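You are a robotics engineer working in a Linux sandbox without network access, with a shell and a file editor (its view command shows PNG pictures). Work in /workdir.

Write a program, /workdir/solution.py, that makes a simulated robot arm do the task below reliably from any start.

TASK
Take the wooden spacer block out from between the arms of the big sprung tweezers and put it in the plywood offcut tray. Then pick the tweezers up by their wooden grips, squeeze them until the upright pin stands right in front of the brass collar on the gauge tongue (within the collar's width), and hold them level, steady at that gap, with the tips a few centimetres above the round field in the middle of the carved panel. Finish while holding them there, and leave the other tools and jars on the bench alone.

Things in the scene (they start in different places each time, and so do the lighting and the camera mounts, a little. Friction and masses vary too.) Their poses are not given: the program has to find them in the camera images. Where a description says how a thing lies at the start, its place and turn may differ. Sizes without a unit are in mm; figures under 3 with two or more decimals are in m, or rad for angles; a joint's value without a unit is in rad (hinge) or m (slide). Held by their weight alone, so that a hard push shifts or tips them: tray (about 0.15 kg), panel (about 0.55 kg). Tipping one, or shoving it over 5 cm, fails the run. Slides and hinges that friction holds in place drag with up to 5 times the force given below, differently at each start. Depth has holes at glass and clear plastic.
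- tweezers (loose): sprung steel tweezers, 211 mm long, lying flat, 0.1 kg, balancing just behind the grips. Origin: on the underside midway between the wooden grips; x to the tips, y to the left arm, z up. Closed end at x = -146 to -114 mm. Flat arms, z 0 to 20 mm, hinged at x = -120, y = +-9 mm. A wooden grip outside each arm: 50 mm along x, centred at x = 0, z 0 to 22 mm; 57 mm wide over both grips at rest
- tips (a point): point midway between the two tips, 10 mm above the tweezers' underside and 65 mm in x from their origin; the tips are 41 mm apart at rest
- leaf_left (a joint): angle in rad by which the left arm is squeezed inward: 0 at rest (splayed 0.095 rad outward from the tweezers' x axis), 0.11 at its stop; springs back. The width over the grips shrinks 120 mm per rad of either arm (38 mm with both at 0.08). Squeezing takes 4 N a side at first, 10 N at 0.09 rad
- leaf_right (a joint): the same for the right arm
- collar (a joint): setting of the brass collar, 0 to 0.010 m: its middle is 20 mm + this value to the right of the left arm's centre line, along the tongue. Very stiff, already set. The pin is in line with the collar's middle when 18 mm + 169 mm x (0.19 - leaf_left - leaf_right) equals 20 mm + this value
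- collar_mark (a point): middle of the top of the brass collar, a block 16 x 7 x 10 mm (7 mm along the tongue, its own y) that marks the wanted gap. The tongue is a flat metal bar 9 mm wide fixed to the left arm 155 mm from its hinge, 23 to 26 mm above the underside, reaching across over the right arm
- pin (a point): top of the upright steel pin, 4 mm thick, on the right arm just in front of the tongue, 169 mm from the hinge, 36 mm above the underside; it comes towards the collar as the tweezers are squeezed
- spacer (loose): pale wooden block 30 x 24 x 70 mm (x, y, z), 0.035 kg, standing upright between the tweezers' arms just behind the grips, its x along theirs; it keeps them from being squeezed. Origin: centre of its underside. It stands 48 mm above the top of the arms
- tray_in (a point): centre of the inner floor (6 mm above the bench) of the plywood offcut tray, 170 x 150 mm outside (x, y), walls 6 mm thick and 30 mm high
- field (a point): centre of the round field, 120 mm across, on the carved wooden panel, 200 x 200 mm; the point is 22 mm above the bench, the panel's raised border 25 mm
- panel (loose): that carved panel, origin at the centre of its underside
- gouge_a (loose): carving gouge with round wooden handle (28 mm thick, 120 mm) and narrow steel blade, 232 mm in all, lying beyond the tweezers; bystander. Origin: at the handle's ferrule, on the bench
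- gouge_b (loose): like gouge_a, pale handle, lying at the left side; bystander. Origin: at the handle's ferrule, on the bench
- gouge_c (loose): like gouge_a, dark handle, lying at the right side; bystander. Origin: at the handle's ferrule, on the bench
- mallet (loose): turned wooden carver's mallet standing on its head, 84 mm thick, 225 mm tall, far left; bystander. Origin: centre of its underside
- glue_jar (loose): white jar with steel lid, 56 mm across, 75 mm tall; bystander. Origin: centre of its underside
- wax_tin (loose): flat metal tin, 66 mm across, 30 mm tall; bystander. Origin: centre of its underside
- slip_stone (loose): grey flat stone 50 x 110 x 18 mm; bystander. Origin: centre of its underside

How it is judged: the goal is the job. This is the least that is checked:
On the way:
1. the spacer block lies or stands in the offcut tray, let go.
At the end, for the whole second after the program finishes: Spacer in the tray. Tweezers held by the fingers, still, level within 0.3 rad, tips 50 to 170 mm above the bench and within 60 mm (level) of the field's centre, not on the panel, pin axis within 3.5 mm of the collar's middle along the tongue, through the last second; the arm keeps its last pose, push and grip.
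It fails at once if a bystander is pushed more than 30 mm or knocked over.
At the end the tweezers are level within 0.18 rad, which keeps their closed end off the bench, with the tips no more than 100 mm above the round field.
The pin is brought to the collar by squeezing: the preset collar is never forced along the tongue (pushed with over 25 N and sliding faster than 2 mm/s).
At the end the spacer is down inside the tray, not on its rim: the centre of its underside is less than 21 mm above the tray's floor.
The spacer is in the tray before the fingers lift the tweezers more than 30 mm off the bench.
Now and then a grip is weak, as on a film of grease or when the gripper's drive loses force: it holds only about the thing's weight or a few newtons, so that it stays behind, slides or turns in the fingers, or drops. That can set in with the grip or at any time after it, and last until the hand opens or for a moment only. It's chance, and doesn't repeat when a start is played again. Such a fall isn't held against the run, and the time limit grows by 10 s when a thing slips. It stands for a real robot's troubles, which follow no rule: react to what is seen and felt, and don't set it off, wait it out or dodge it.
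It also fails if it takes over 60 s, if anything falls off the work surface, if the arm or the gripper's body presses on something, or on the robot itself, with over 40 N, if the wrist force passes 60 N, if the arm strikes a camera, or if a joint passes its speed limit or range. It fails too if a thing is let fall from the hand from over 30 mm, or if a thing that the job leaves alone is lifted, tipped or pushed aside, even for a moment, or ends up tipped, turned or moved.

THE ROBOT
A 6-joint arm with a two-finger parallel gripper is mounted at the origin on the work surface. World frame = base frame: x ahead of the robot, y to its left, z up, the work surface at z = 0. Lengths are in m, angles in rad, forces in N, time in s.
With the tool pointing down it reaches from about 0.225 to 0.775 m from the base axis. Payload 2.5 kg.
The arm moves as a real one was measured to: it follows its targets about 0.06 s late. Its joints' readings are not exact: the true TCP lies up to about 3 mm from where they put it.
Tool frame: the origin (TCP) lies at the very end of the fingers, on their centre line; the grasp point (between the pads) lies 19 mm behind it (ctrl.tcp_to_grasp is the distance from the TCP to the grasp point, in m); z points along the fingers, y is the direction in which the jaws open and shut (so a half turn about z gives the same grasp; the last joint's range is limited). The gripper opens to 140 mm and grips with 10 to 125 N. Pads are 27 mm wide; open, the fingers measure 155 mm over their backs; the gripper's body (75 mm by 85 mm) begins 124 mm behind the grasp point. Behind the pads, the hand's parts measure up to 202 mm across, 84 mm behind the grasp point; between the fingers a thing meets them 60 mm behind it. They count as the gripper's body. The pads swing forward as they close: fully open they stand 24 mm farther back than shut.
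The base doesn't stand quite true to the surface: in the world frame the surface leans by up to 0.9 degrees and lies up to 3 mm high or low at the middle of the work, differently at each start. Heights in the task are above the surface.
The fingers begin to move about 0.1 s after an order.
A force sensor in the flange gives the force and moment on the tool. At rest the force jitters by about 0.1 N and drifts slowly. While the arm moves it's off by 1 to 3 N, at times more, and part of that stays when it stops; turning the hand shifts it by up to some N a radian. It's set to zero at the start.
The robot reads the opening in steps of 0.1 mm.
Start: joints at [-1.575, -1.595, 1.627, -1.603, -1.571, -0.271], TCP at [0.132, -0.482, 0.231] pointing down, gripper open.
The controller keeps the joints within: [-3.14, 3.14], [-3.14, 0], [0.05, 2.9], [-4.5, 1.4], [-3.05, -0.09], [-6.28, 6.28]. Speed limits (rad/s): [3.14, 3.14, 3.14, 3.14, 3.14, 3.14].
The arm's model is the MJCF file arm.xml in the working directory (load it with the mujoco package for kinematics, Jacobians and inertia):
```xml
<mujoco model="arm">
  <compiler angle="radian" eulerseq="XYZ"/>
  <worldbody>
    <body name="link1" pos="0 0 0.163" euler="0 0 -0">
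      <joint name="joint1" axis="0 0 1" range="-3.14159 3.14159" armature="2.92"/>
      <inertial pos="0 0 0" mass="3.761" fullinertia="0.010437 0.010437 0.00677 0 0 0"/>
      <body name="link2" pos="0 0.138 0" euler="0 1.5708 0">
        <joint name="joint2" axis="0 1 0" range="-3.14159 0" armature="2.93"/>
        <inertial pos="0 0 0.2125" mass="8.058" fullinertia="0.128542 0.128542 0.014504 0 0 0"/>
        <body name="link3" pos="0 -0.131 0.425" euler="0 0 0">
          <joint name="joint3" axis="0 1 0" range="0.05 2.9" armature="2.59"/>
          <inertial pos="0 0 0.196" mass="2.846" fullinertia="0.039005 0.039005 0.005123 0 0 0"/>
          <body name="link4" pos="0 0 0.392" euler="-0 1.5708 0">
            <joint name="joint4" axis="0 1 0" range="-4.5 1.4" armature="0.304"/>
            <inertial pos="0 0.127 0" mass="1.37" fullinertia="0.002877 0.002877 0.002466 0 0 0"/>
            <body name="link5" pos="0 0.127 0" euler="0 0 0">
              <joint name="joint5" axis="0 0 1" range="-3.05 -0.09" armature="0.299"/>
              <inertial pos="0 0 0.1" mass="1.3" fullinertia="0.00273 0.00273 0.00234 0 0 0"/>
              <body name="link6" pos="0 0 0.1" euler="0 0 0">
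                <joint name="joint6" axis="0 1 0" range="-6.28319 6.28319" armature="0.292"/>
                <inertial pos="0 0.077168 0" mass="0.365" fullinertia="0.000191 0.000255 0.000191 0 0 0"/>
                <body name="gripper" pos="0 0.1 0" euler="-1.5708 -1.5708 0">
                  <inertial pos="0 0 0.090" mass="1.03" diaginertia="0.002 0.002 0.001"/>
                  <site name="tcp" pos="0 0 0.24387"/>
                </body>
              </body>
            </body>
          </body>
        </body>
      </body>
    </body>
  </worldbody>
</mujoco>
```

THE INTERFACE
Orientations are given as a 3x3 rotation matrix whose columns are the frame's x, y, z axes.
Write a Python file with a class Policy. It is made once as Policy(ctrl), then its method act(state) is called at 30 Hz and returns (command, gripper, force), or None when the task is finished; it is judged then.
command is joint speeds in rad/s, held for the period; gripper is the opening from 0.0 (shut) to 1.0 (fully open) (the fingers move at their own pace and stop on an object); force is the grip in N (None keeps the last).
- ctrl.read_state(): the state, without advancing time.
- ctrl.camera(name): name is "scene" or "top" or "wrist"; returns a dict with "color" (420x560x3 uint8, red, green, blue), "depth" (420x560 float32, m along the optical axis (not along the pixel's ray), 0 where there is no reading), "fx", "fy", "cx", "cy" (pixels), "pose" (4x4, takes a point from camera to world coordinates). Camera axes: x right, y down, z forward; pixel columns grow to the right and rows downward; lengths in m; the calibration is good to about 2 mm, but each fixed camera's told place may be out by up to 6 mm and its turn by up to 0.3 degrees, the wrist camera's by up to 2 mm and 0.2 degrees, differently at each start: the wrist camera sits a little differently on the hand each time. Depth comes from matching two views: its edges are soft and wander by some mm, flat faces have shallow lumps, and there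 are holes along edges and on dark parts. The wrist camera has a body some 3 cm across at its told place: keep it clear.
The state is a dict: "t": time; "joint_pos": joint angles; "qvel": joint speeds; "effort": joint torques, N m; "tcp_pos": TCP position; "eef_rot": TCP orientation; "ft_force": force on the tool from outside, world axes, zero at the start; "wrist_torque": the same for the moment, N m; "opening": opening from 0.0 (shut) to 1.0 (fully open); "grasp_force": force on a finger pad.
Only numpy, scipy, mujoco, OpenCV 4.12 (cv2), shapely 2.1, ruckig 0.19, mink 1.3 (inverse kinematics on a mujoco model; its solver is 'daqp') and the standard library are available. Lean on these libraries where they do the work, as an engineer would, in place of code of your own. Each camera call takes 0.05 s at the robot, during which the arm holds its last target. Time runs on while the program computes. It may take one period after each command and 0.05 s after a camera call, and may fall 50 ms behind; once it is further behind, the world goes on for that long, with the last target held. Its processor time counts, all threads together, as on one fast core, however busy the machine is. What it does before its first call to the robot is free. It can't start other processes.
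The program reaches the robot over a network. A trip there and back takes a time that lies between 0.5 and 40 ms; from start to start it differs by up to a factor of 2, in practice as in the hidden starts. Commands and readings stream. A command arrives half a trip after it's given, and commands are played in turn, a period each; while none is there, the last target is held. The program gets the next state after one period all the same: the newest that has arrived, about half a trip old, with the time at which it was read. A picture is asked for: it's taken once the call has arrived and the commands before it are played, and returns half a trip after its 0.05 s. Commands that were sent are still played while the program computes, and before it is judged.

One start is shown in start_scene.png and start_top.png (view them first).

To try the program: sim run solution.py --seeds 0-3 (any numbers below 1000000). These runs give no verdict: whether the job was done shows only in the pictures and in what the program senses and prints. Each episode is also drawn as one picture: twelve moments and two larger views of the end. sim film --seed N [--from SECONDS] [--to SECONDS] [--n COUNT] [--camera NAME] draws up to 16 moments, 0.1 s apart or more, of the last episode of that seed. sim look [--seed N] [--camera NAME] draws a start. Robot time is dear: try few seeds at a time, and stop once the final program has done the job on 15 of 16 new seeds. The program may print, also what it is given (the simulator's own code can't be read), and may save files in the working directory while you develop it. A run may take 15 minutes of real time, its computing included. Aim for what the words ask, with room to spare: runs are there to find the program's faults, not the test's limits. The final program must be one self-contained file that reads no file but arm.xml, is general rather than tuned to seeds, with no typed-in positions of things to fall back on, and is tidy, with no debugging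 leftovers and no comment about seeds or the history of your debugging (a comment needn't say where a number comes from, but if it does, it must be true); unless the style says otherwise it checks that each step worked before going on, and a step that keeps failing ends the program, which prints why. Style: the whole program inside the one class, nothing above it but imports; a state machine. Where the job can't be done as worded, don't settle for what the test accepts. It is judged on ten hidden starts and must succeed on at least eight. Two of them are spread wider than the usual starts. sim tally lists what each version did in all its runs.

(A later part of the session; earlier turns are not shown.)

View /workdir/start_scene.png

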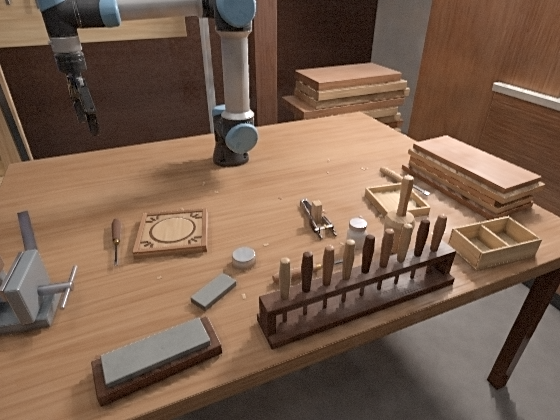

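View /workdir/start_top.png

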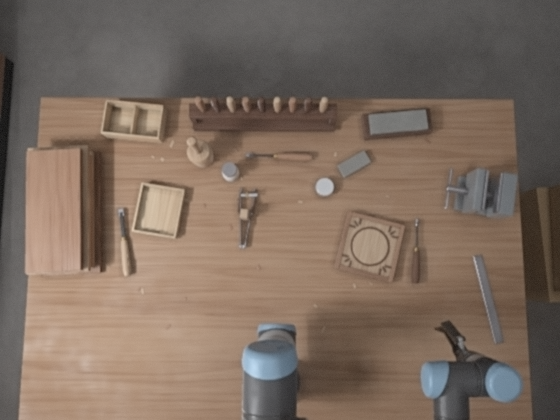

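```bash
cd /workdir; cat > solution.py <<'E'
import collections

import cv2
import mink
import mujoco
import numpy as np
import ruckig
import shapely
from scipy import ndimage, optimize
from scipy.spatial.transform import Rotation


class Policy:
    """Moves the spacer to the tray, then holds the squeezed tweezers over the panel's field.

    A state machine: each `state_*` method is a generator that yields joint speeds and returns
    the name of the next state. A hand pose is (x, y, z, yaw, pitch) of the TCP. The hand frame
    has x towards the wrist camera's side, y to the left and z up along the fingers; the tweezers
    are held with their axes along it, so that the camera looks down on the pin and the collar.
    Lengths are in m, and a "height" is above the bench.
    """

    class Failure(Exception):
        """The job cannot go on."""

    PERIOD = 1 / 30
    JOINT_SPEED = 2.5
    REACH = (0.27, 0.76)
    JAW_OPEN = 0.140
    GRIP_FORCE = 30.0
    MAX_VISITS = 8

    CELL = 0.002
    MAP_CORNER = np.array([-0.1, -0.85])
    MAP_SHAPE = (510, 850)

    SURVEY_HEIGHT = 0.27
    LOOK_HEIGHT = 0.115
    CARRY_HEIGHT = 0.05
    TRAY_FLOOR = 0.006
    TRAY_INSIDE = np.array([0.079, 0.069])
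    FIELD_HEIGHT = 0.022
    TIPS_OVER_FIELD = 0.048

    # In the tweezers' frame
    TIPS = np.array([0.065, 0.0, 0.010])
    TCP_ON_GRIPS = np.array([-0.009, 0.0, 0.001])
    COLLAR_X, COLLAR_TOP, ARM_TOP = 0.035, 0.030, 0.019
    JAW_AROUND_GRIPS = 0.073
    JAW_RANGE = (0.032, 0.044)
    JAW_PER_PIN = 120 / 169
    PIN_TOLERANCE = 0.001
    TILT_TOLERANCE = 0.10

    # Lowest outer points of the nearly shut hand: fingers, linkage, body and camera
    HAND = np.array([(x, y, z)
                     for xs, ys, z in [((-0.014, 0.014), (-0.04, 0.0, 0.04), 0.0),
                                       ((-0.02, 0.02), (-0.08, -0.06, 0.06, 0.08), 0.06),
                                       ((-0.045, 0.045), (-0.045, 0.0, 0.045), 0.14),
                                       ((0.07, 0.105), (-0.005, 0.035), 0.2)]
                     for x in xs for y in ys])

    def __init__(self, ctrl):
        cv2.setNumThreads(1)
        self.arm = mink.Configuration(mujoco.MjModel.from_xml_path("arm.xml"))
        self.task = mink.FrameTask("tcp", "site", position_cost=1.0, orientation_cost=0.3)
        self.limits = [mink.ConfigurationLimit(self.arm.model)]
        self.cells = self.MAP_CORNER + self.CELL * np.moveaxis(np.indices(self.MAP_SHAPE), 0, -1)
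        self.build_shapes()
        self.ctrl = ctrl

        self.sensed = None          # latest robot state
        self.pose = None            # commanded hand pose
        self.jaw = self.JAW_OPEN    # commanded opening
        self.bench = np.zeros(3)    # plane z = a x + b y + c
        self.relief = None          # height map of everything but the tweezers
        self.bystanders = None      # map of the cells taken by things to leave alone
        self.panel = self.tray = self.tweezers = None   # (x, y, yaw)
        self.leads = []             # places where the top camera suggests the spacer stands
        self.spacer_place = None    # where the spacer was last seen or felt
        self.grasp = None           # the planned grasp on the spacer
        self.route = None           # the planned waypoints with the thing in hand
        self.tweezers_grasp = None  # hand pose that takes the tweezers by their grips

        self.visits = collections.Counter()
        self.trouble = "none"
        self.running = self.state_survey()

    # ------------------------------------------------------------------ state machine

    def act(self, state):
        self.sensed = state
        try:
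            while self.running is not None:
                try:
                    return next(self.running), self.jaw / self.JAW_OPEN, self.GRIP_FORCE
                except StopIteration as result:
                    self.enter(result.value)
        except self.Failure as failure:
            print(f"Giving up: {failure}")
            self.running = None
        return None

    def enter(self, name):
        self.visits[name] += 1
        if self.visits[name] > self.MAX_VISITS:
            raise self.Failure(f"step '{name}' keeps failing (last trouble: {self.trouble})")
        self.running = None if name == "done" else getattr(self, "state_" + name)()

    def recover(self, trouble, name):
        """Note what went wrong, and pass on the name of the state that deals with it."""
        self.trouble = trouble
        print(f"{self.sensed['t']:.1f} s: {trouble}")
        return name

    def state_survey(self):
        """Find the panel, the tray and the spacer roughly, with the top camera."""
        if self.pose is None:
            axis = self.sensed["eef_rot"][:, 0]
            self.pose = np.r_[self.sensed["tcp_pos"], np.arctan2(axis[1], axis[0]), 0.0]
            self.arm.update(self.sensed["joint_pos"])
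        shots = [self.ctrl.camera("top") for _ in range(5)]
        depths = np.array([shot["depth"] for shot in shots])
        depth = depths.sum(0) / np.maximum((depths > 0).sum(0), 1)
        relief = np.nan_to_num(self.height_map(self.unproject(shots[0], depth)[depth > 0]))
        relief[(relief > 0.26) | (self.distances(self.pose) < 0.13)] = 0.0    # the arm itself
        self.relief = relief
        self.panel, _ = self.find_panel(relief, np.zeros(2), self.REACH[1] + 0.03)
        self.tray, _ = self.find_tray(relief, np.zeros(2), self.REACH[1])
        self.leads = self.find_posts(relief)
        yield from self.wait(self.PERIOD)
        return "inspect"

    def state_inspect(self):
        """Confirm the panel and the tray with the wrist camera, the nearer one first."""
        for name in sorted(("panel", "tray"),
                           key=lambda n: np.hypot(*(getattr(self, n)[:2] - self.pose[:2]))):
            place = getattr(self, name)[:2]
            view = yield from self.look_at(place, self.bearing(place), self.SURVEY_HEIGHT)
            self.relief = np.where(np.isnan(view), self.relief, view)
            found, contrast = getattr(self, "find_" + name)(self.relief, place, 0.06)
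            if contrast < 0.012:
                return self.recover(f"the {name} is not where the top camera put it", "survey")
            setattr(self, name, found)
        return "find_start"

    def state_find_start(self):
        """Follow the top camera's leads to the tweezers, and map what is to be left alone."""
        if not self.leads:
            return self.recover("no tweezers in sight", "survey")
        place = self.leads.pop(0)
        view = yield from self.look_at(place, self.bearing(place), self.LOOK_HEIGHT + 0.04)
        self.relief = np.where(np.isnan(view), self.relief, view)
        found = self.find_tweezers(view, place)
        if found is None:
            return self.recover("the post seen from above is not the spacer", "find_start")
        self.tweezers, self.spacer_place = found, place
        self.relief[self.covered("tweezers", self.tweezers, 0.015)] = 0.0
        others = ((self.relief > 0.009) & ~self.covered("panel", self.panel, 0.012)
                  & ~self.covered("tray", self.tray, 0.012))
        self.bystanders = ndimage.binary_opening(others, np.ones((3, 3)))
        return "find_spacer"

    def state_find_spacer(self):
        """Look for the spacer: either it is down in the tray, or a grasp on it is planned."""
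        yaw = self.pose[3] if self.grasp else self.tweezers[2]
        for height in (self.LOOK_HEIGHT, self.SURVEY_HEIGHT):
            view = yield from self.look_at(self.spacer_place, yaw, height)
            spacer = self.find_spacer(view, self.spacer_place)
            if spacer is not None:
                break
        else:
            self.spacer_place = (self.spacer_place + self.tray[:2]) / 2
            return self.recover("the spacer is not in sight", "find_spacer")
        well_seen = (height == self.LOOK_HEIGHT
                     and np.hypot(*(spacer["centre"] - self.spacer_place)) < 0.05)
        self.spacer_place = spacer["centre"]
        if not well_seen:
            return "find_spacer"
        if self.is_in_tray(spacer):
            self.relief[self.distances(spacer["centre"]) < 0.035] = spacer["top"]
            return "find_tweezers"
        self.grasp = self.plan_spacer_grasp(view, spacer)
        return "grip_spacer"

    def state_grip_spacer(self):
        grasp = self.grasp
        self.jaw = grasp["jaw"]
        yield from self.move(self.with_z(grasp["pose"], self.pose[2]))
        yield from self.await_jaws()
        if not (yield from self.descend(grasp["pose"])):
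            return self.recover("the fingers met something beside the spacer", "let_go_spacer")
        self.jaw = 0.0
        yield from self.await_jaws()
        if abs(self.opening - grasp["width"]) > 0.012:
            return self.recover("the fingers missed the spacer", "let_go_spacer")
        grasp["width"] = self.opening
        return "lift_spacer"

    def state_lift_spacer(self):
        grasp, start = self.grasp, self.pose.copy()
        hang = self.height_of(start)
        load = np.array([(x, y, -hang) for x in (-0.025, 0, 0.025) for y in (-0.02, 0.02)])
        goals = [self.pose_at(self.tray, self.TRAY_FLOOR + hang, start[3] + turn)
                 for turn in (0.0, -0.5, 0.5, -1.0, 1.0)]
        self.route = self.plan_route(goals, self.CARRY_HEIGHT + hang, load)
        seat = self.spacer_seat()
        yield from self.move(self.route[0], 0.15, stop=self.spacer_gone)
        yield from self.wait(0.1)
        if self.spacer_gone():
            return self.recover("the spacer stayed behind", "let_go_spacer")
        slid = seat - self.spacer_seat()
        if not abs(slid) < 0.006:
            yield from self.touch_down(start[2] + np.nan_to_num(slid, nan=grasp["top"] - hang),
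                                       start[2])
            return self.recover("the spacer slid in the fingers", "let_go_spacer")
        grasp["seat"] = seat
        return "carry_spacer"

    def state_carry_spacer(self):
        for waypoint in self.route[1:]:
            if not (yield from self.move(waypoint, 0.3, 1.0, stop=self.spacer_gone)):
                self.spacer_place = self.pose[:2].copy()
                return self.recover("the spacer fell on the way", "let_go_spacer")
        self.spacer_place = self.pose[:2].copy()
        return "place_spacer"

    def state_place_spacer(self):
        """Lower the spacer until it meets the tray's floor."""
        grasp = self.grasp
        yield from self.wait(0.1)
        if not self.spacer_gone():
            slid = np.nan_to_num(grasp["seat"] - self.spacer_seat(), nan=0.03)
            floor = self.bench_z(self.pose) + self.TRAY_FLOOR
            hang = self.height_of(grasp["pose"])
            least_hang = max(hang - (grasp["top"] - grasp["tall"]) - 0.002, 0.002)
            yield from self.touch_down(floor + hang + abs(slid), floor + least_hang)
        return "let_go_spacer"

    def state_let_go_spacer(self):
        yield from self.let_go(self.grasp["jaw"])
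        return "find_spacer"

    def state_find_tweezers(self):
        """Measure where the tweezers lie, and plan the grasp on their grips."""
        for height in (self.LOOK_HEIGHT, self.SURVEY_HEIGHT):
            middle = self.to_world(self.tweezers, np.array([-0.03, 0.0]))
            view = yield from self.look_at(middle, self.tweezers[2], height)
            found = self.find_tweezers(view, middle)
            if found is not None:
                break
        else:
            return self.recover("the tweezers are not in sight", "find_tweezers")
        well_seen = (height == self.LOOK_HEIGHT and np.hypot(*(found - self.tweezers)[:2]) < 0.04
                     and abs(self.wrap(found[2] - self.tweezers[2])) < 0.4)
        self.tweezers = found
        if not well_seen:
            return "find_tweezers"
        self.tweezers_grasp = self.plan_tweezers_grasp(view)
        return "grip_tweezers"

    def state_grip_tweezers(self):
        grasp = self.tweezers_grasp
        self.jaw = self.JAW_AROUND_GRIPS
        above = grasp.copy()
        above[:3] += self.axes(grasp)[:, 2] * min(0.07, self.pose[2] - grasp[2])
        yield from self.move(self.with_z(above, self.pose[2]))
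        yield from self.await_jaws()
        yield from self.move(above, 0.2)
        if not (yield from self.descend(grasp)):
            return self.recover("the fingers met something beside the grips", "let_go_tweezers")
        self.jaw = 0.054
        yield from self.await_jaws()
        self.jaw = self.JAW_RANGE[1]
        yield from self.move(self.with_z(grasp, grasp[2] + 0.002))    # the pads swing forward
        trouble = yield from self.squeeze()
        return self.recover(trouble, "let_go_tweezers") if trouble else "lift_tweezers"

    def state_lift_tweezers(self):
        load = np.array([(x, y * half, -0.003) for y in (-1, 0, 1) for x, half in
                         [(-0.137, 0.012), (-0.1, 0.015), (-0.065, 0.015), (-0.03, 0.02),
                          (0.01, 0.025), (0.045, 0.04), (0.075, 0.022)]])
        tips = self.TIPS - self.TCP_ON_GRIPS
        height = self.FIELD_HEIGHT + self.TIPS_OVER_FIELD - tips[2]
        goals = [self.pose_at(self.to_world((*self.panel[:2], yaw), -tips[:2]), height, yaw)
                 for yaw in self.bearing(self.panel) + np.arange(-1.2, 1.3, 0.2)]
        self.route = self.plan_route(goals, max(height, self.height_of(self.pose) + 0.03), load)
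        goal = self.route[-1]
        self.route.append(self.pose_at(goal, height, goal[3]))
        yield from self.move(self.route.pop(0), 0.12, 0.6, stop=self.tweezers_loose)
        trouble = yield from self.squeeze()
        return self.recover(trouble, "set_down") if trouble else "carry_tweezers"

    def state_carry_tweezers(self):
        for waypoint in self.route:
            if np.abs(waypoint - self.pose).max() < 1e-4:
                continue
            arrived = yield from self.move(waypoint, 0.25, 0.7, stop=self.tweezers_loose)
            trouble = (yield from self.squeeze()) if arrived else "the grip gave way"
            if trouble:
                return self.recover(trouble, "set_down")
        return "hold"

    def state_hold(self):
        """Finish once two looks agree that the tweezers are still, at the gap, over the field."""
        before = self.read_gauge()
        yield from self.wait(0.3)
        after = self.read_gauge()
        trouble = self.grip_trouble(before) or self.grip_trouble(after)
        if trouble:
            return self.recover(trouble, "set_down")
        if (np.abs(after["collar"] - before["collar"]).max() > 0.0015
                or abs(before["offset"] + after["offset"]) / 2 > 1.5 * self.PIN_TOLERANCE):
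            trouble = yield from self.squeeze()
            return self.recover(trouble or "the gap has not settled",
                                "set_down" if trouble else "hold")
        tips = self.pose[:3] + self.axes(self.pose) @ after["tips"]
        print(f"Holding: pin {1e3 * after['offset']:+.1f} mm from the collar's middle, "
              f"tilt {after['tilt']:.2f} rad, tips "
              f"{1e3 * (self.height_of(tips) - self.FIELD_HEIGHT):.0f} mm above the field and "
              f"{1e3 * np.hypot(*(tips[:2] - self.panel[:2])):.0f} mm from its centre")
        return "done"

    def state_set_down(self):
        """Lay badly held tweezers on the nearest clear bench, to take them afresh."""
        if not self.tweezers_gone():
            yield from self.move(self.clear_spot(), 0.2, 0.7, stop=self.tweezers_gone)
        if not self.tweezers_gone():
            bench = self.bench_z(self.pose)
            yield from self.touch_down(bench + 0.02, bench + 0.004, self.tweezers_gone)
        self.tweezers = np.r_[self.pose[:2], self.pose[3]]
        return "let_go_tweezers"

    def state_let_go_tweezers(self):
        yield from self.let_go(self.JAW_AROUND_GRIPS)
        return "find_tweezers"

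    # ------------------------------------------------------------------ the grip

    @property
    def opening(self):
        return self.sensed["opening"] * self.JAW_OPEN

    def spacer_gone(self):
        return self.opening < self.grasp["width"] - 0.008

    def tweezers_gone(self):
        return self.sensed["grasp_force"] < 0.3 and self.opening < self.jaw + 0.002

    def tweezers_loose(self):
        return self.sensed["grasp_force"] < 2.5 or self.opening > self.jaw + 0.003

    def grip_trouble(self, gauge):
        """What is wrong with the hold on the tweezers, or None."""
        if self.tweezers_loose():
            return "the grip on the tweezers gave way"
        if gauge is None:
            return "the pin and the collar are not in sight"
        if gauge["tilt"] > self.TILT_TOLERANCE:
            return "the tweezers turned in the fingers"
        if np.abs(gauge["tips"] - (self.TIPS - self.TCP_ON_GRIPS)).max() > 0.012:
            return "the tweezers slid in the fingers"
        return None

    def squeeze(self):
        """Set the jaws so that the pin stands in front of the collar. Returns any trouble."""
        for _ in range(5):
            yield from self.await_jaws()
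            gauge = self.read_gauge() or self.read_gauge()
            trouble = self.grip_trouble(gauge)
            if trouble or abs(gauge["offset"]) < self.PIN_TOLERANCE:
                return trouble
            self.jaw = np.clip(self.jaw - self.JAW_PER_PIN * gauge["offset"], *self.JAW_RANGE)
        return "the pin does not come to the collar"

    def await_jaws(self):
        """Wait until the fingers have stopped, at the ordered opening or on a thing."""
        recent = collections.deque(maxlen=4)
        for tick in range(75):
            recent.append(self.opening)
            started = tick >= 9 or abs(self.opening - self.jaw) < 0.0008
            if started and len(recent) == recent.maxlen and np.ptp(recent) < 0.00025:
                return
            yield np.zeros(6)

    def let_go(self, jaw):
        self.jaw = jaw
        yield from self.await_jaws()
        z = max(self.pose[2], self.bench_z(self.pose) + self.LOOK_HEIGHT)
        yield from self.move(self.with_z(self.pose, z), 0.3)

    # ------------------------------------------------------------------ motion

    def wait(self, seconds):
        for _ in range(round(seconds / self.PERIOD)):
            yield np.zeros(6)

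    def track(self, pose):
        """Joint speeds that bring the hand to a nearby pose in one period."""
        tool = mink.SO3.from_matrix(self.axes(pose) * [1, -1, -1])
        self.task.set_target(mink.SE3.from_rotation_and_translation(tool, pose[:3]))
        start = self.arm.q
        for _ in range(2):
            step = mink.solve_ik(self.arm, [self.task], 1.0, "daqp", 1e-8, limits=self.limits)
            self.arm.integrate_inplace(step, 1.0)
        speeds = (self.arm.q - start) / self.PERIOD
        speeds /= max(1.0, np.abs(speeds).max() / self.JOINT_SPEED)
        self.arm.update(start + speeds * self.PERIOD)
        self.pose = pose
        return speeds

    def move(self, goal, speed=0.5, accel=1.5, stop=None):
        """Go straight to a pose. Brakes and returns False if `stop()` turns true on the way."""
        planner = ruckig.Ruckig(5, self.PERIOD)
        order, sample = ruckig.InputParameter(5), ruckig.OutputParameter(5)
        goal = np.array(goal)
        goal[3] = self.pose[3] + self.wrap(goal[3] - self.pose[3])
        order.current_position, order.target_position = list(self.pose), list(goal)
        order.max_velocity = [speed] * 3 + [1.3, 0.6]
        order.max_acceleration = [accel] * 3 + [3 * accel] * 2
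        order.max_jerk = [12.0] * 3 + [40.0] * 2
        order.synchronization = ruckig.Synchronization.Phase
        arrived, result = True, ruckig.Result.Working
        while result == ruckig.Result.Working:
            if arrived and stop is not None and stop():
                arrived = False
                order.control_interface = ruckig.ControlInterface.Velocity
                order.max_acceleration = [2.0] * 3 + [6.0] * 2
                order.max_jerk = [40.0] * 3 + [120.0] * 2
            result = planner.update(order, sample)
            sample.pass_to_input(order)
            yield self.track(np.array(sample.new_position))
        for _ in range(30):
            if np.abs(self.task.compute_error(self.arm)).max() < 0.001:
                return arrived
            yield self.track(self.pose)
        raise self.Failure("a pose is out of the arm's reach")

    def push_guard(self, limit):
        """A test for whether the hand is pushed up by `limit` more than it is now."""
        rest = self.sensed["ft_force"][2]
        return lambda: self.sensed["ft_force"][2] - rest > limit

    def descend(self, goal):
        """Bring the open fingers down around a thing. Returns False if they meet anything."""
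        pushed = self.push_guard(8.0)
        near = goal.copy()
        near[:3] += 0.028 * self.axes(goal)[:, 2]
        clear = ((yield from self.move(near, 0.2, stop=pushed))
                 and (yield from self.move(goal, 0.05, stop=pushed)))
        yield from self.wait(0.1)
        if clear and not pushed():
            return True
        yield from self.move(self.with_z(self.pose, self.pose[2] + 0.01), 0.1)
        return False

    def touch_down(self, highest, lowest, gone=lambda: False):
        """Lower a held thing that meets the ground with the TCP between these two z."""
        pushed = self.push_guard(5.0)
        near = self.with_z(self.pose, min(self.pose[2], highest + 0.004))
        if (yield from self.move(near, 0.12, stop=lambda: pushed() or gone())):
            yield from self.move(self.with_z(self.pose, lowest), 0.03,
                                 stop=lambda: pushed() or gone())
        if pushed():
            yield from self.move(self.with_z(self.pose, self.sensed["tcp_pos"][2] + 0.0005))

    def look_at(self, place, yaw, height):
        """Take the empty hand over a place; returns the height map that its camera sees."""
        behind = self.to_world((*place, yaw), np.array([-0.25 * (height - 0.08), 0.0]))
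        behind *= np.clip(np.hypot(*behind), *self.REACH) / np.hypot(*behind)
        goal = self.pose_at(behind, height, yaw)
        route = self.plan_route([goal], min(height, self.height_of(self.pose)))
        if self.height_of(route[0]) > self.height_of(self.pose) + 0.002:
            yield from self.move(route[0])
        lowest = self.lowest_height(goal, self.HAND * [1, 1.3, 1])
        if lowest < height - 0.02:
            self.jaw = self.JAW_OPEN
        for waypoint in route[1:-1]:
            yield from self.move(waypoint)
        yield from self.move(self.with_z(goal, max(goal[2], route[-1][2])))
        yield from self.move(self.pose_at(behind, max(height, lowest), yaw))
        yield from self.await_jaws()
        shot, points, in_hand, sharp = self.wrist_shot()
        hand = ((shot["depth"] > 0) & (in_hand[..., 2] > 0)
                & np.all(np.abs(in_hand[..., :2]) < [0.05, 0.115], -1))
        hand = cv2.dilate(hand.astype(np.uint8), self.disc(13)) > 0
        return self.height_map(points[sharp & ~hand])

    # ------------------------------------------------------------------ planning

    def lowest_height(self, poses, body, relief=None):
        """Least TCP height at which the body's points clear the relief at all the poses."""
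        relief = self.grown_relief() if relief is None else relief
        return (self.sample(relief, self.sweep(poses, body)) - body[:, 2]).max() + 0.018

    def grown_relief(self):
        return cv2.dilate(self.relief, self.disc(13))

    def sweep(self, poses, body):
        """Where the body's points are on the bench at each pose."""
        poses = np.atleast_2d(poses)
        place = ((poses[:, :1] + 1j * poses[:, 1:2])
                 + np.exp(1j * poses[:, 3:4]) * (body[:, 0] + 1j * body[:, 1]))
        return np.stack([place.real, place.imag], -1)

    def plan_route(self, goals, height, load=None):
        """Level waypoints from above the present pose to above the best of the goals.

        The route is short and low, and keeps a load from passing over the bystanders.
        """
        relief = self.grown_relief()
        body = self.HAND if load is None else np.vstack([self.HAND, load])
        room = None if load is None else self.distance_map(self.bystanders)
        start = np.r_[self.pose[:4], 0.0]
        best_cost, best = np.inf, None
        for goal in goals:
            goal = np.r_[goal[:3], start[3] + self.wrap(goal[3] - start[3]), 0.0]
            cramped = max(0.0, self.lowest_height(goal, self.HAND[self.HAND[:, 2] > 0], relief)
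                          - self.height_of(goal))
            detours = [(0.0, 0.0)] + [(share, shift) for share in (0.1, 0.5, 0.9)
                                      for shift in (-0.16, -0.08, 0.08)]
            for share, shift in detours:
                via = start + share * (goal - start)
                via[:2] *= 1 + shift / np.hypot(*via[:2])
                route = [start, via, goal] if shift else [start, goal]
                poses = np.vstack([np.linspace(a, b, 60 // (len(route) - 1))
                                   for a, b in zip(route, route[1:])])
                radii = np.hypot(poses[:, 0], poses[:, 1])
                level = max(height, self.lowest_height(poses, body, relief))
                cost = (np.linalg.norm(np.diff(poses[:, :2], axis=0), axis=1).sum()
                        + 0.1 * abs(goal[3] - start[3]) + 0.1 * len(route)
                        + 5 * level + 30 * cramped
                        + 50 * np.abs(radii - np.clip(radii, *self.REACH)).max())
                if load is not None:
                    gaps = self.sample(room, self.sweep(poses, load)).min(1)
                    cost += 50 * np.maximum(0.045 - gaps, 0).mean()
                if cost < best_cost:
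                    best_cost, best = cost, [self.pose_at(p, level, p[3]) for p in route]
        return best

    def clear_spot(self):
        """The nearest pose at this level with bare bench under the hand and the tweezers."""
        outline = np.array([(x, y * (0.05 if x > -0.04 else 0.02), 0.0) for y in (-1, -.5, 0, .5, 1)
                            for x in np.arange(-0.14, 0.09, 0.02)])
        steps = np.arange(-0.24, 0.25, 0.02)
        shifts = np.array([(x, y, 0, 0, 0) for x in steps for y in steps])
        room = self.distance_map(ndimage.binary_opening(self.relief > 0.009, np.ones((3, 3))))
        relief = self.grown_relief()
        for shift in shifts[np.argsort(np.linalg.norm(shifts, axis=1))]:
            pose = self.pose + shift
            if (self.REACH[0] + 0.05 < np.hypot(*pose[:2]) < self.REACH[1] - 0.03
                    and self.sample(room, self.sweep(pose, outline)).min() > 0.015
                    and self.lowest_height(np.linspace(self.pose, pose, 20), outline, relief)
                    < self.height_of(pose) + 0.005):
                return pose
        return self.pose.copy()

    def finger_floor(self, view, place, jaw):
        """Height of what lies under the fingertips when they open to `jaw` at (x, y, yaw)."""
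        tips = np.array([(x, side * (jaw / 2 + y)) for side in (-1, 1)
                         for x in np.arange(-0.016, 0.017, 0.002)
                         for y in np.arange(-0.001, 0.012, 0.002)])
        return np.percentile(np.nan_to_num(self.sample(view, self.to_world(place, tips))), 97)

    def plan_spacer_grasp(self, view, spacer):
        """Across the spacer if there is room for the fingers, otherwise end to end."""
        length, width = spacer["size"]
        standing = spacer["standing"]
        options = [(0.0, width, shift) for shift in ((0,) if standing else (0, -0.015, 0.015))]
        options.append((np.pi / 2, length, 0.0))
        best_score, best = -np.inf, None
        for turn, span, shift in options:
            xy = self.to_world((*spacer["centre"], spacer["yaw"]), np.array([shift, 0.0]))
            yaw = self.pose[3] + self.wrap(2 * (spacer["yaw"] + turn - self.pose[3])) / 2
            for spare in (0.03, 0.018):
                floor = self.finger_floor(view, (*xy, yaw), span + spare)
                height = max(floor + 0.004, spacer["top"] - (0.04 if standing else 0.028))
                score = (min(spacer["top"] - height, 0.018) - 0.002 * turn - 0.2 * abs(shift)
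                         + 0.1 * spare)
                if score > best_score:
                    best_score = score
                    best = {"pose": self.pose_at(xy, height, yaw), "jaw": span + spare,
                            "width": span, "top": spacer["top"],
                            "tall": 0.07 if standing else 0.024}
        return best

    def plan_tweezers_grasp(self, view):
        """The hand pose at the grips, pitched like the tweezers if they lie on something."""
        def underside(xs, ys, top):
            spots = self.to_world(self.tweezers, np.array([(x, y) for x in xs for y in ys]))
            return np.percentile(np.nan_to_num(self.sample(view, spots)), 75) - top

        front = underside(np.arange(-0.01, 0.011, 0.002), (-0.026, -0.024, 0.024, 0.026), 0.021)
        back = underside(np.arange(-0.142, -0.125, 0.002), (-0.008, -0.004, 0, 0.004, 0.008), 0.019)
        pitch = np.arctan2(front - back, 0.134)
        if max(front, back) < 0.005:
            front, pitch = 0.0, 0.0
        pose = np.r_[self.pose_at(self.tweezers, front, self.tweezers[2])[:4], pitch]
        pose[:2] += 0.02 * np.sin(pitch) * self.axes(pose)[:2, 0]    # it was seen by its top
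        pose[:3] += self.axes(pose) @ self.TCP_ON_GRIPS
        floor = self.finger_floor(view, pose[[0, 1, 3]], self.JAW_AROUND_GRIPS)
        if floor > 0.005:
            pose[2] = max(pose[2], self.bench_z(pose) + floor + 0.014 * abs(pitch))
        return pose

    def is_in_tray(self, spacer):
        inside = np.abs(self.to_local(self.tray, spacer["corners"])) < self.TRAY_INSIDE + 0.004
        down = spacer["top"] < self.TRAY_FLOOR + (0.075 if spacer["standing"] else 0.035)
        return inside.all() and down

    # ------------------------------------------------------------------ vision

    def build_shapes(self):
        """Outlines of the things, and weighted points on and beside their raised parts."""
        parts = [shapely.box(-0.144, -0.008, -0.134, 0.008)]
        for side in (-1, 1):
            arm = (-0.120, side * 0.009, side * 0.095)
            boxes = [(-0.015, -0.002, 0.18, 0.002), (0.095, 0.0, 0.145, side * 0.0075)]
            if side > 0:
                boxes.append((0.1505, -0.06, 0.1595, 0.002))
            parts += [shapely.transform(shapely.box(*box), lambda xy: self.to_world(arm, xy))
                      for box in boxes]
        tray = shapely.box(-0.085, -0.075, 0.085, 0.075)
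        shapes = {"tweezers": (shapely.union_all(parts), 0.003, 0.009, 0.0015),
                  "tray": (tray - tray.buffer(-0.006), 0.008, 0.02, 0.003),
                  "panel": (shapely.box(-0.1, -0.1, 0.1, 0.1), 0.006, 0.02, 0.004)}
        self.outlines, self.templates = {}, {}
        for name, (shape, near, far, step) in shapes.items():
            ticks = step * np.arange(-round(0.16 / step), round(0.16 / step) + 1)
            points = np.stack(np.meshgrid(ticks, ticks), -1).reshape(-1, 2)
            on = shapely.contains_xy(shape, points)
            beside = shapely.contains_xy(shape.buffer(far) - shape.buffer(near), points)
            weights = on / on.sum() - beside / beside.sum()
            self.templates[name] = points[on | beside], weights[on | beside]
            self.outlines[name] = shape.convex_hull

    def match(self, name, image, place, radius, yaws):
        """The (x, y, yaw) near a place where a thing stands out most, and by what height."""
        points, weights = self.templates[name]
        half = int(np.linalg.norm(points, axis=1).max() / self.CELL) + 2
        allowed = (self.distances(place) < radius) & (self.distances((0, 0)) > self.REACH[0])
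        window = tuple(slice(max(index.min() - half, 0), index.max() + half)
                       for index in np.nonzero(allowed))
        image = cv2.GaussianBlur(image.astype(np.float32), (0, 0), 0.8)
        best_response, best = -np.inf, None
        for yaw in yaws:
            kernel = np.zeros((2 * half + 1, 2 * half + 1), np.float32)
            index = np.rint(self.to_world((0, 0, yaw), points) / self.CELL).astype(int) + half
            np.add.at(kernel, tuple(index.T), weights)
            response = cv2.filter2D(image[window], -1, kernel, borderType=cv2.BORDER_CONSTANT)
            response[~allowed[window]] = -np.inf
            peak = np.unravel_index(response.argmax(), response.shape)
            if response[peak] > best_response:
                best_response, best = response[peak], np.r_[self.cells[window][peak], yaw]
        fit = optimize.minimize(
            lambda p: -weights @ self.sample(image, self.to_world(p, points), order=1),
            best, method="Nelder-Mead",
            options={"initial_simplex": np.vstack([best, best + np.diag([0.003, 0.003, 0.04])]),
                     "xatol": 2e-4, "maxfev": 150})
        return fit.x, -fit.fun

    def find_panel(self, relief, place, radius):
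        image = np.where(relief > 0.045, 0.0, np.clip(relief, 0, 0.025))
        return self.match("panel", image, place, radius, np.arange(0, np.pi / 2, np.pi / 18))

    def find_tray(self, relief, place, radius):
        image = np.where(relief > 0.04, 0.0, np.clip(relief, 0, 0.025))
        image[self.covered("panel", self.panel, 0.01)] = 0.0
        return self.match("tray", image, place, radius, np.arange(0, np.pi, np.pi / 24))

    def find_tweezers(self, view, place):
        ridges = cv2.morphologyEx(np.nan_to_num(view), cv2.MORPH_TOPHAT, self.disc(15))
        found, contrast = self.match("tweezers", np.minimum(ridges, 0.018), place, 0.15,
                                     np.arange(-np.pi, np.pi, np.pi / 45))
        return found if contrast > 0.009 else None

    def find_posts(self, relief):
        """Places of narrow things about as tall as the spacer, the likeliest first."""
        smooth = cv2.GaussianBlur(relief, (0, 0), 2)
        rise = cv2.morphologyEx(smooth, cv2.MORPH_TOPHAT, self.disc(25))
        radii = self.distances((0, 0))
        peaks = ((smooth == cv2.dilate(smooth, np.ones((41, 41)))) & (rise > 0.012)
                 & (smooth > 0.028) & (smooth < 0.085)
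                 & (radii > self.REACH[0]) & (radii < self.REACH[1]))
        return list(self.cells[peaks][np.argsort(-(rise / np.maximum(smooth, 0.05))[peaks])])

    def find_spacer(self, view, place):
        """The block nearest a place that has the spacer's size, standing or lying, or None."""
        relief = np.nan_to_num(view)
        solid = cv2.morphologyEx(relief, cv2.MORPH_OPEN, self.disc(9))
        ground = cv2.morphologyEx(relief, cv2.MORPH_OPEN, self.disc(25))
        labels, _ = ndimage.label(solid - ground > 0.012)
        blocks = []
        for label, window in enumerate(ndimage.find_objects(labels), 1):
            blob = labels[window] == label
            if self.bystanders[window][blob].mean() > 0.4:
                continue
            top = np.percentile(relief[window][blob], 80)
            crown = blob & (relief[window] > top - 0.012)
            standing = top > 0.062 and crown.sum() > 0.6 * blob.sum()
            cells = self.cells[window][crown if standing else blob]
            corners = cv2.boxPoints(cv2.minAreaRect(np.float32(cells * 1e3))) * 1e-3
            short, long = sorted(np.diff(corners[:3], axis=0), key=np.linalg.norm)
            length, width = np.linalg.norm(long) + self.CELL, np.linalg.norm(short) + self.CELL
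            least, most = (0.022, 0.042) if standing else (0.045, 0.09)
            if least < length < most and 0.017 < width < 0.044 and top < 0.105:
                blocks.append({"centre": corners.mean(0).astype(float), "corners": corners,
                               "yaw": np.arctan2(long[1], long[0]), "size": (length, width),
                               "top": top, "standing": standing})
        return min(blocks, key=lambda block: np.hypot(*(block["centre"] - place)), default=None)

    def spacer_seat(self):
        """How far the held spacer's top is above the fingertips; NaN if it is not there."""
        _, _, in_hand, sharp = self.wrist_shot()
        x, y, z = in_hand[sharp].T
        top = z[(np.abs(x) < 0.01) & (np.abs(y) < 0.006) & (z > -0.005) & (z < 0.07)]
        return np.median(top) if len(top) > 30 else np.nan

    def read_gauge(self):
        """Measure the held tweezers in the hand frame; None if they do not show properly.

        "offset" is how far the pin still has to come to stand in front of the collar's middle.
        """
        shot, _, in_hand, _ = self.wrist_shot()
        x, y, z = np.moveaxis(in_hand, -1, 0)
        near = (shot["depth"] > 0) & (np.abs(y) < 0.06) & (z > -0.01) & (z < 0.065)
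        colour = shot["color"].astype(np.float32)
        yellow = (colour[..., 1] - colour[..., 2]) / (colour[..., 1] + colour[..., 2] + 20)
        ahead = near & (x > 0.024) & (x < 0.075)
        if ahead.sum() < 300:
            return None
        upper = ahead & (z > np.percentile(z[ahead], 90) - 0.006)
        brass = upper & (yellow > max(0.1, 0.6 * np.percentile(yellow[upper], 95)))
        labels, count = ndimage.label(ndimage.binary_opening(brass, np.ones((3, 3))))
        if count == 0:
            return None
        brass = labels == 1 + np.bincount(labels[labels > 0] - 1).argmax()
        collar = np.array([x[brass].mean(), y[brass].mean(), np.median(z[brass])])

        dx, dy, dz = x - collar[0], y - collar[1], z - collar[2]
        tongue = near & (np.abs(dx) < 0.003) & (np.abs(dy) > 0.006) & (np.abs(dz + 0.004) < 0.005)
        arms = near & (np.abs(dx + 0.085) < 0.012) & (np.abs(y) < 0.017) & (dz < 0.005)
        front = near & (np.abs(dx - 0.014) < 0.003) & (y < 0) & (np.abs(dz + 0.002) < 0.012)
        if brass.sum() < 100 or tongue.sum() < 100 or arms.sum() < 20 or front.sum() < 6:
            return None
        rise = (collar[2] - self.COLLAR_TOP) - (np.percentile(z[arms], 85) - self.ARM_TOP)
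        pitch = np.arctan2(rise, 0.085)
        roll = np.polyfit(y[tongue], z[tongue], 1)[0]
        splay = 0.095 - (0.057 - self.opening) / 0.240    # of the left arm, which bears the tongue
        offset = collar[1] + 0.014 * splay - np.median(y[front])
        tips = collar + self.axes((0, 0, 0, 0, pitch)) @ (
            self.TIPS - [self.COLLAR_X, collar[1], self.COLLAR_TOP])
        return {"offset": offset, "collar": collar, "tips": tips, "tilt": np.hypot(pitch, roll)}

    def wrist_shot(self):
        """A picture, its points in the world and hand frames, and the pixels off depth edges."""
        shot = self.ctrl.camera("wrist")
        depth = shot["depth"]
        points = self.unproject(shot, depth)
        in_hand = (points - self.pose[:3]) @ self.axes(self.pose)
        square = np.ones((3, 3))
        spread = (cv2.dilate(depth, square)
                  - cv2.erode(np.where(depth > 0, depth, np.float32(9)), square))
        return shot, points, in_hand, (depth > 0) & (spread < 0.02)

    @staticmethod
    def unproject(shot, depth):
        rows, columns = np.indices(depth.shape)
        points = np.stack([(columns - shot["cx"]) / shot["fx"] * depth,
                           (rows - shot["cy"]) / shot["fy"] * depth, depth], -1)
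        return points @ shot["pose"][:3, :3].T + shot["pose"][:3, 3]

    def height_map(self, points):
        """Refit the bench plane to the points and map their heights; NaN where none fell."""
        some = points[::11]
        some = some[np.hypot(some[:, 0], some[:, 1]) < 0.8]
        counts, edges = np.histogram(self.height_of(some.T), bins=20, range=(-0.04, 0.04))
        self.bench[2] += edges[counts.argmax()] + 0.002
        for tolerance in (0.01, 0.006, 0.004, 0.003):
            flat = some[np.abs(self.height_of(some.T)) < tolerance]
            self.bench = np.linalg.lstsq(np.c_[flat[:, :2], np.ones(len(flat))], flat[:, 2])[0]
        heights = self.height_of(points.T)
        index = np.rint((points[:, :2] - self.MAP_CORNER) / self.CELL).astype(int)
        keep = np.all((index >= 0) & (index < self.MAP_SHAPE), 1) & (heights > -0.03)
        grid = np.full(self.MAP_SHAPE, -1.0, np.float32)
        np.maximum.at(grid, tuple(index[keep].T), heights[keep].astype(np.float32))
        grid = np.where(grid > -1, grid, cv2.morphologyEx(grid, cv2.MORPH_CLOSE, np.ones((3, 3))))
        return np.where(grid > -1, grid, np.float32(np.nan))

    # ------------------------------------------------------------------ geometry

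    def bench_z(self, point):
        return self.bench[0] * point[0] + self.bench[1] * point[1] + self.bench[2]

    def height_of(self, point):
        return point[2] - self.bench_z(point)

    def pose_at(self, place, height, yaw):
        return np.array([place[0], place[1], self.bench_z(place) + height, yaw, 0.0])

    def sample(self, image, places, order=0):
        index = np.moveaxis((places - self.MAP_CORNER) / self.CELL, -1, 0)
        return ndimage.map_coordinates(image, index, order=order, mode="nearest")

    def distances(self, place):
        return np.hypot(self.cells[..., 0] - place[0], self.cells[..., 1] - place[1])

    def distance_map(self, taken):
        return self.CELL * cv2.distanceTransform((~taken).astype(np.uint8), cv2.DIST_L2, 5)

    def covered(self, name, place, margin):
        """Map of the cells under a thing at (x, y, yaw)."""
        outline = shapely.get_coordinates(self.outlines[name].buffer(margin))
        index = np.rint((self.to_world(place, outline) - self.MAP_CORNER) / self.CELL)
        mask = np.zeros(self.MAP_SHAPE, np.uint8)
        return cv2.fillPoly(mask, [index[:, ::-1].astype(np.int32)], 1) > 0

    @staticmethod
    def to_world(frame, points):
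        c, s = np.cos(frame[2]), np.sin(frame[2])
        return points @ np.array([[c, s], [-s, c]]) + np.asarray(frame[:2])

    def to_local(self, frame, points):
        return self.to_world((0, 0, -frame[2]), points - frame[:2])

    @staticmethod
    def axes(pose):
        """The hand frame's axes, as columns. A positive pitch raises its x axis."""
        return Rotation.from_euler("ZY", [pose[3], -pose[4]]).as_matrix()

    @staticmethod
    def with_z(pose, z):
        return np.r_[pose[:2], z, pose[3:]]

    @staticmethod
    def bearing(place):
        return np.arctan2(place[1], place[0])

    @staticmethod
    def wrap(angle):
        return (angle + np.pi) % (2 * np.pi) - np.pi

    @staticmethod
    def disc(cells):
        return cv2.getStructuringElement(cv2.MORPH_ELLIPSE, (cells, cells))
E
cat > dev/off1.py <<'E'
from dev.util import *
import time
from solution import Policy
class C:
    def __init__(s,l): s.l=l; s.k=0
    def camera(s,n): s.k+=1; return s.l[s.k%len(s.l)]
for k in range(8):
    d=pickle.load(open(f'data/start_{k}.pkl','rb'))
    p=Policy(C([d['top'],d['top2']])); t=time.process_time(); p.act(d['st']); t=time.process_time()-t
    print(k,round(t,2),p.find_panel(p.relief,np.zeros(2),.79),p.find_tray(p.relief,np.zeros(2),.76),np.round(p.leads,3).tolist())
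    r=p.relief.copy(); r[p.covered('tray',p.tray,.02)]=0; print('   second tray',p.find_tray(r,np.zeros(2),.76))
log,P=pickle.load(open('data/ex_0.pkl','rb'))
def setp(n):
    s=P[n]['st']; p.sensed=s; R=s['eef_rot']; p.pose=np.r_[s['tcp_pos'],np.arctan2(R[1,0],R[0,0]),0]; p.ctrl=C([P[n]])
for n in P:
    if n[:2] in('sq','li','ai'):
        setp(n); t=time.process_time(); print(n,p.read_gauge(),round(time.process_time()-t,3))
for n in('got','up','tray'): setp(n); print(p.spacer_seat())
p.bystanders=np.zeros(p.MAP_SHAPE,bool)
for n in('panel','high','mid','tray2','tw1'):
    setp(n); shot,points,in_hand,sharp=p.wrist_shot()
    hand = ((shot["depth"] > 0) & (in_hand[..., 2] > 0)& np.all(np.abs(in_hand[..., :2]) < [0.05, 0.115], -1))
    hand = cv2.dilate(hand.astype(np.uint8), p.disc(13)) > 0
    v=p.height_map(points[sharp&~hand]); t=time.process_time()
    ridges = cv2.morphologyEx(np.nan_to_num(v), cv2.MORPH_TOPHAT, p.disc(15))
    print(n,p.bench,p.match("tweezers", np.minimum(ridges, 0.018), p.pose[:2], 0.15,np.arange(-np.pi, np.pi, np.pi / 45)),round(time.process_time()-t,2))
    s=p.find_spacer(v,p.pose[:2]); print('   ',s and {k:s[k] for k in s if k!='corners'})
E
python -W ignore -c "
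import numpy as np; np.set_printoptions(precision=4,suppress=True,legacy='1.25'); import dev.off1"
```

```text
0 0.6 (array([ 0.5587, -0.3642, -0.0803]), 0.017720454134431185) (array([0.5309, 0.3222, 2.9941]), 0.008652030534949798) [[0.588, 0.096], [0.692, 0.144], [-0.066, -0.4]]
   second tray (array([0.479, 0.536, 0.   ]), 0.00565345605295108)
1 0.59 (array([ 0.5844, -0.3036,  0.2368]), 0.01800552558167774) (array([0.4641, 0.312 , 0.0395]), 0.009072823334458215) [[0.552, 0.072], [0.682, 0.168], [0.136, -0.616], [0.72, -0.09], [0.62, -0.21], [0.602, -0.12]]
   second tray (array([0.5389, 0.5439, 0.0266]), 0.006040953058636738)
2 0.6 (array([ 0.4666, -0.3443, -0.0923]), 0.01783945610923653) (array([0.4908, 0.3874, 0.1972]), 0.009903180901550925) [[-0.056, -0.404], [0.572, -0.088], [0.664, 0.186], [0.122, -0.664], [0.634, -0.182]]
   second tray (array([ 0.6771, -0.0438, -0.0458]), 0.004462338939394059)
3 0.6 (array([0.5543, 0.2956, 1.2763]), 0.015458085135809029) (array([ 0.4248, -0.1844, -0.0303]), 0.007912976887391503) [[0.112, -0.63], [0.568, 0.114], [0.708, 0.016], [0.364, -0.45], [0.696, -0.132]]
   second tray (array([0.4665, 0.5414, 0.0882]), 0.005124538695563391)
4 0.6 (array([0.3793, 0.2953, 0.0827]), 0.016882138938500744) (array([ 0.3713, -0.2406, -0.0426]), 0.008493146393605487) [[0.578, 0.062], [-0.012, -0.548], [0.646, 0.18], [0.004, -0.602], [-0.1, -0.606], [0.648, -0.166]]
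   second tray (array([ 0.6382, -0.0151,  0.1369]), 0.00462653705170972)
5 0.61 (array([ 0.4859, -0.3421,  0.9784]), 0.016262155082301003) (array([0.4244, 0.4008, 0.1711]), 0.009617674626651949) [[-0.03, -0.55], [0.516, 0.1], [0.656, 0.158], [-0.044, -0.356], [0.34, 0.506], [0.636, -0.172]]
   second tray (array([ 0.5061,  0.5424, -0.0265]), 0.005275140652557668)
6 0.62 (array([ 0.3559, -0.3458,  0.1194]), 0.017875169703321776) (array([0.5726, 0.3931, 0.1412]), 0.009399244347608802) [[0.104, -0.66], [0.6, 0.058], [-0.016, -0.646], [0.672, 0.162], [-0.026, -0.462], [0.322, 0.508]]
   second tray (array([0.2956, 0.5842, 1.7843]), 0.004852912175610152)
7 0.61 (array([0.47 , 0.374, 0.   ]), 0.017706081758078016) (array([ 0.4593, -0.3843,  0.0463]), 0.008223129082817256) [[0.51, 0.096], [0.042, -0.69], [0.672, 0.178]]
   second tray (array([0.4924, 0.5391, 0.0593]), 0.004933397933525393)
sq0.055 {'offset': 0.020771720730124378, 'collar': array([ 0.0365, -0.004 ,  0.0265]), 'tips': array([0.0672, 0.    , 0.0076]), 'tilt': 0.03693107590180781} 0.022
sq0.05 {'offset': 0.014339867772149142, 'collar': array([ 0.0363, -0.0069,  0.0261]), 'tips': array([ 0.0668, -0.    ,  0.0069]), 'tilt': 0.028457670899491545} 0.016
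sq0.045 {'offset': 0.008062690184885578, 'collar': array([ 0.0363, -0.0097,  0.0257]), 'tips': array([0.0668, 0.    , 0.0065]), 'tilt': 0.02611785423897346} 0.016
sq0.04 {'offset': 0.001382231964903639, 'collar': array([ 0.0352, -0.0126,  0.0254]), 'tips': array([0.0656, 0.    , 0.0059]), 'tilt': 0.017681493310745394} 0.016
lift {'offset': 0.0018741379377582544, 'collar': array([ 0.035 , -0.0125,  0.0255]), 'tips': array([0.0649, 0.    , 0.0053]), 'tilt': 0.006851553351396421} 0.016
air0.038 {'offset': -0.0015015862011640516, 'collar': array([ 0.0348, -0.014 ,  0.0251]), 'tips': array([0.0646, 0.    , 0.0048]), 'tilt': 0.009119766247899576} 0.016
air0.036 {'offset': -0.003290946609917838, 'collar': array([ 0.0349, -0.0151,  0.0252]), 'tips': array([0.0649, 0.    , 0.0053]), 'tilt': 0.0009970116062388863} 0.016
air0.034 {'offset': -0.007023146519909481, 'collar': array([ 0.0346, -0.0164,  0.0251]), 'tips': array([0.0646, 0.    , 0.0051]), 'tilt': 0.010790686922920185} 0.016
air0.042 {'offset': 0.003951989665957419, 'collar': array([ 0.0357, -0.0115,  0.0255]), 'tips': array([ 0.0656, -0.    ,  0.0054]), 'tilt': 0.005344763976701923} 0.016
0.030168973844635884
0.030177482522354596
0.030171727142582438
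panel [-0.0013  0.0163  0.0033] (array([ 0.4947, -0.431 ,  2.985 ]), 0.002069908269930691) 0.41
    None
high [-0.004   0.0155  0.0019] (array([ 0.6114,  0.0852, -0.3171]), 0.009485842558601338) 0.4
    {'centre': array([0.5817, 0.0941]), 'yaw': -0.32175058, 'size': (0.030460509, 0.023503501), 'top': 0.07067711, 'standing': True}
mid [-0.003   0.0155  0.0018] (array([ 0.6119,  0.0838, -0.3185]), 0.011030541523038563) 0.4
    {'centre': array([0.5805, 0.0929]), 'yaw': -0.24497868, 'size': (0.035469912, 0.02625356), 'top': 0.07096507, 'standing': True}
tray2 [-0.0038  0.0141  0.001 ] (array([ 0.5772,  0.2782, -1.7981]), 0.006461547293046654) 0.4
    {'centre': array([0.5277, 0.3191]), 'yaw': -0.32175088, 'size': (0.033622812, 0.025400884), 'top': 0.07711946, 'standing': True}
tw1 [-0.0027  0.0156  0.0019] (array([ 0.6109,  0.0833, -0.3214]), 0.012499182655755807) 0.41
    {'centre': array([ 0.7645, -0.0112]), 'yaw': 1.4659188, 'size': (0.07664026, 0.02681026), 'top': 0.026195439, 'standing': False}
```

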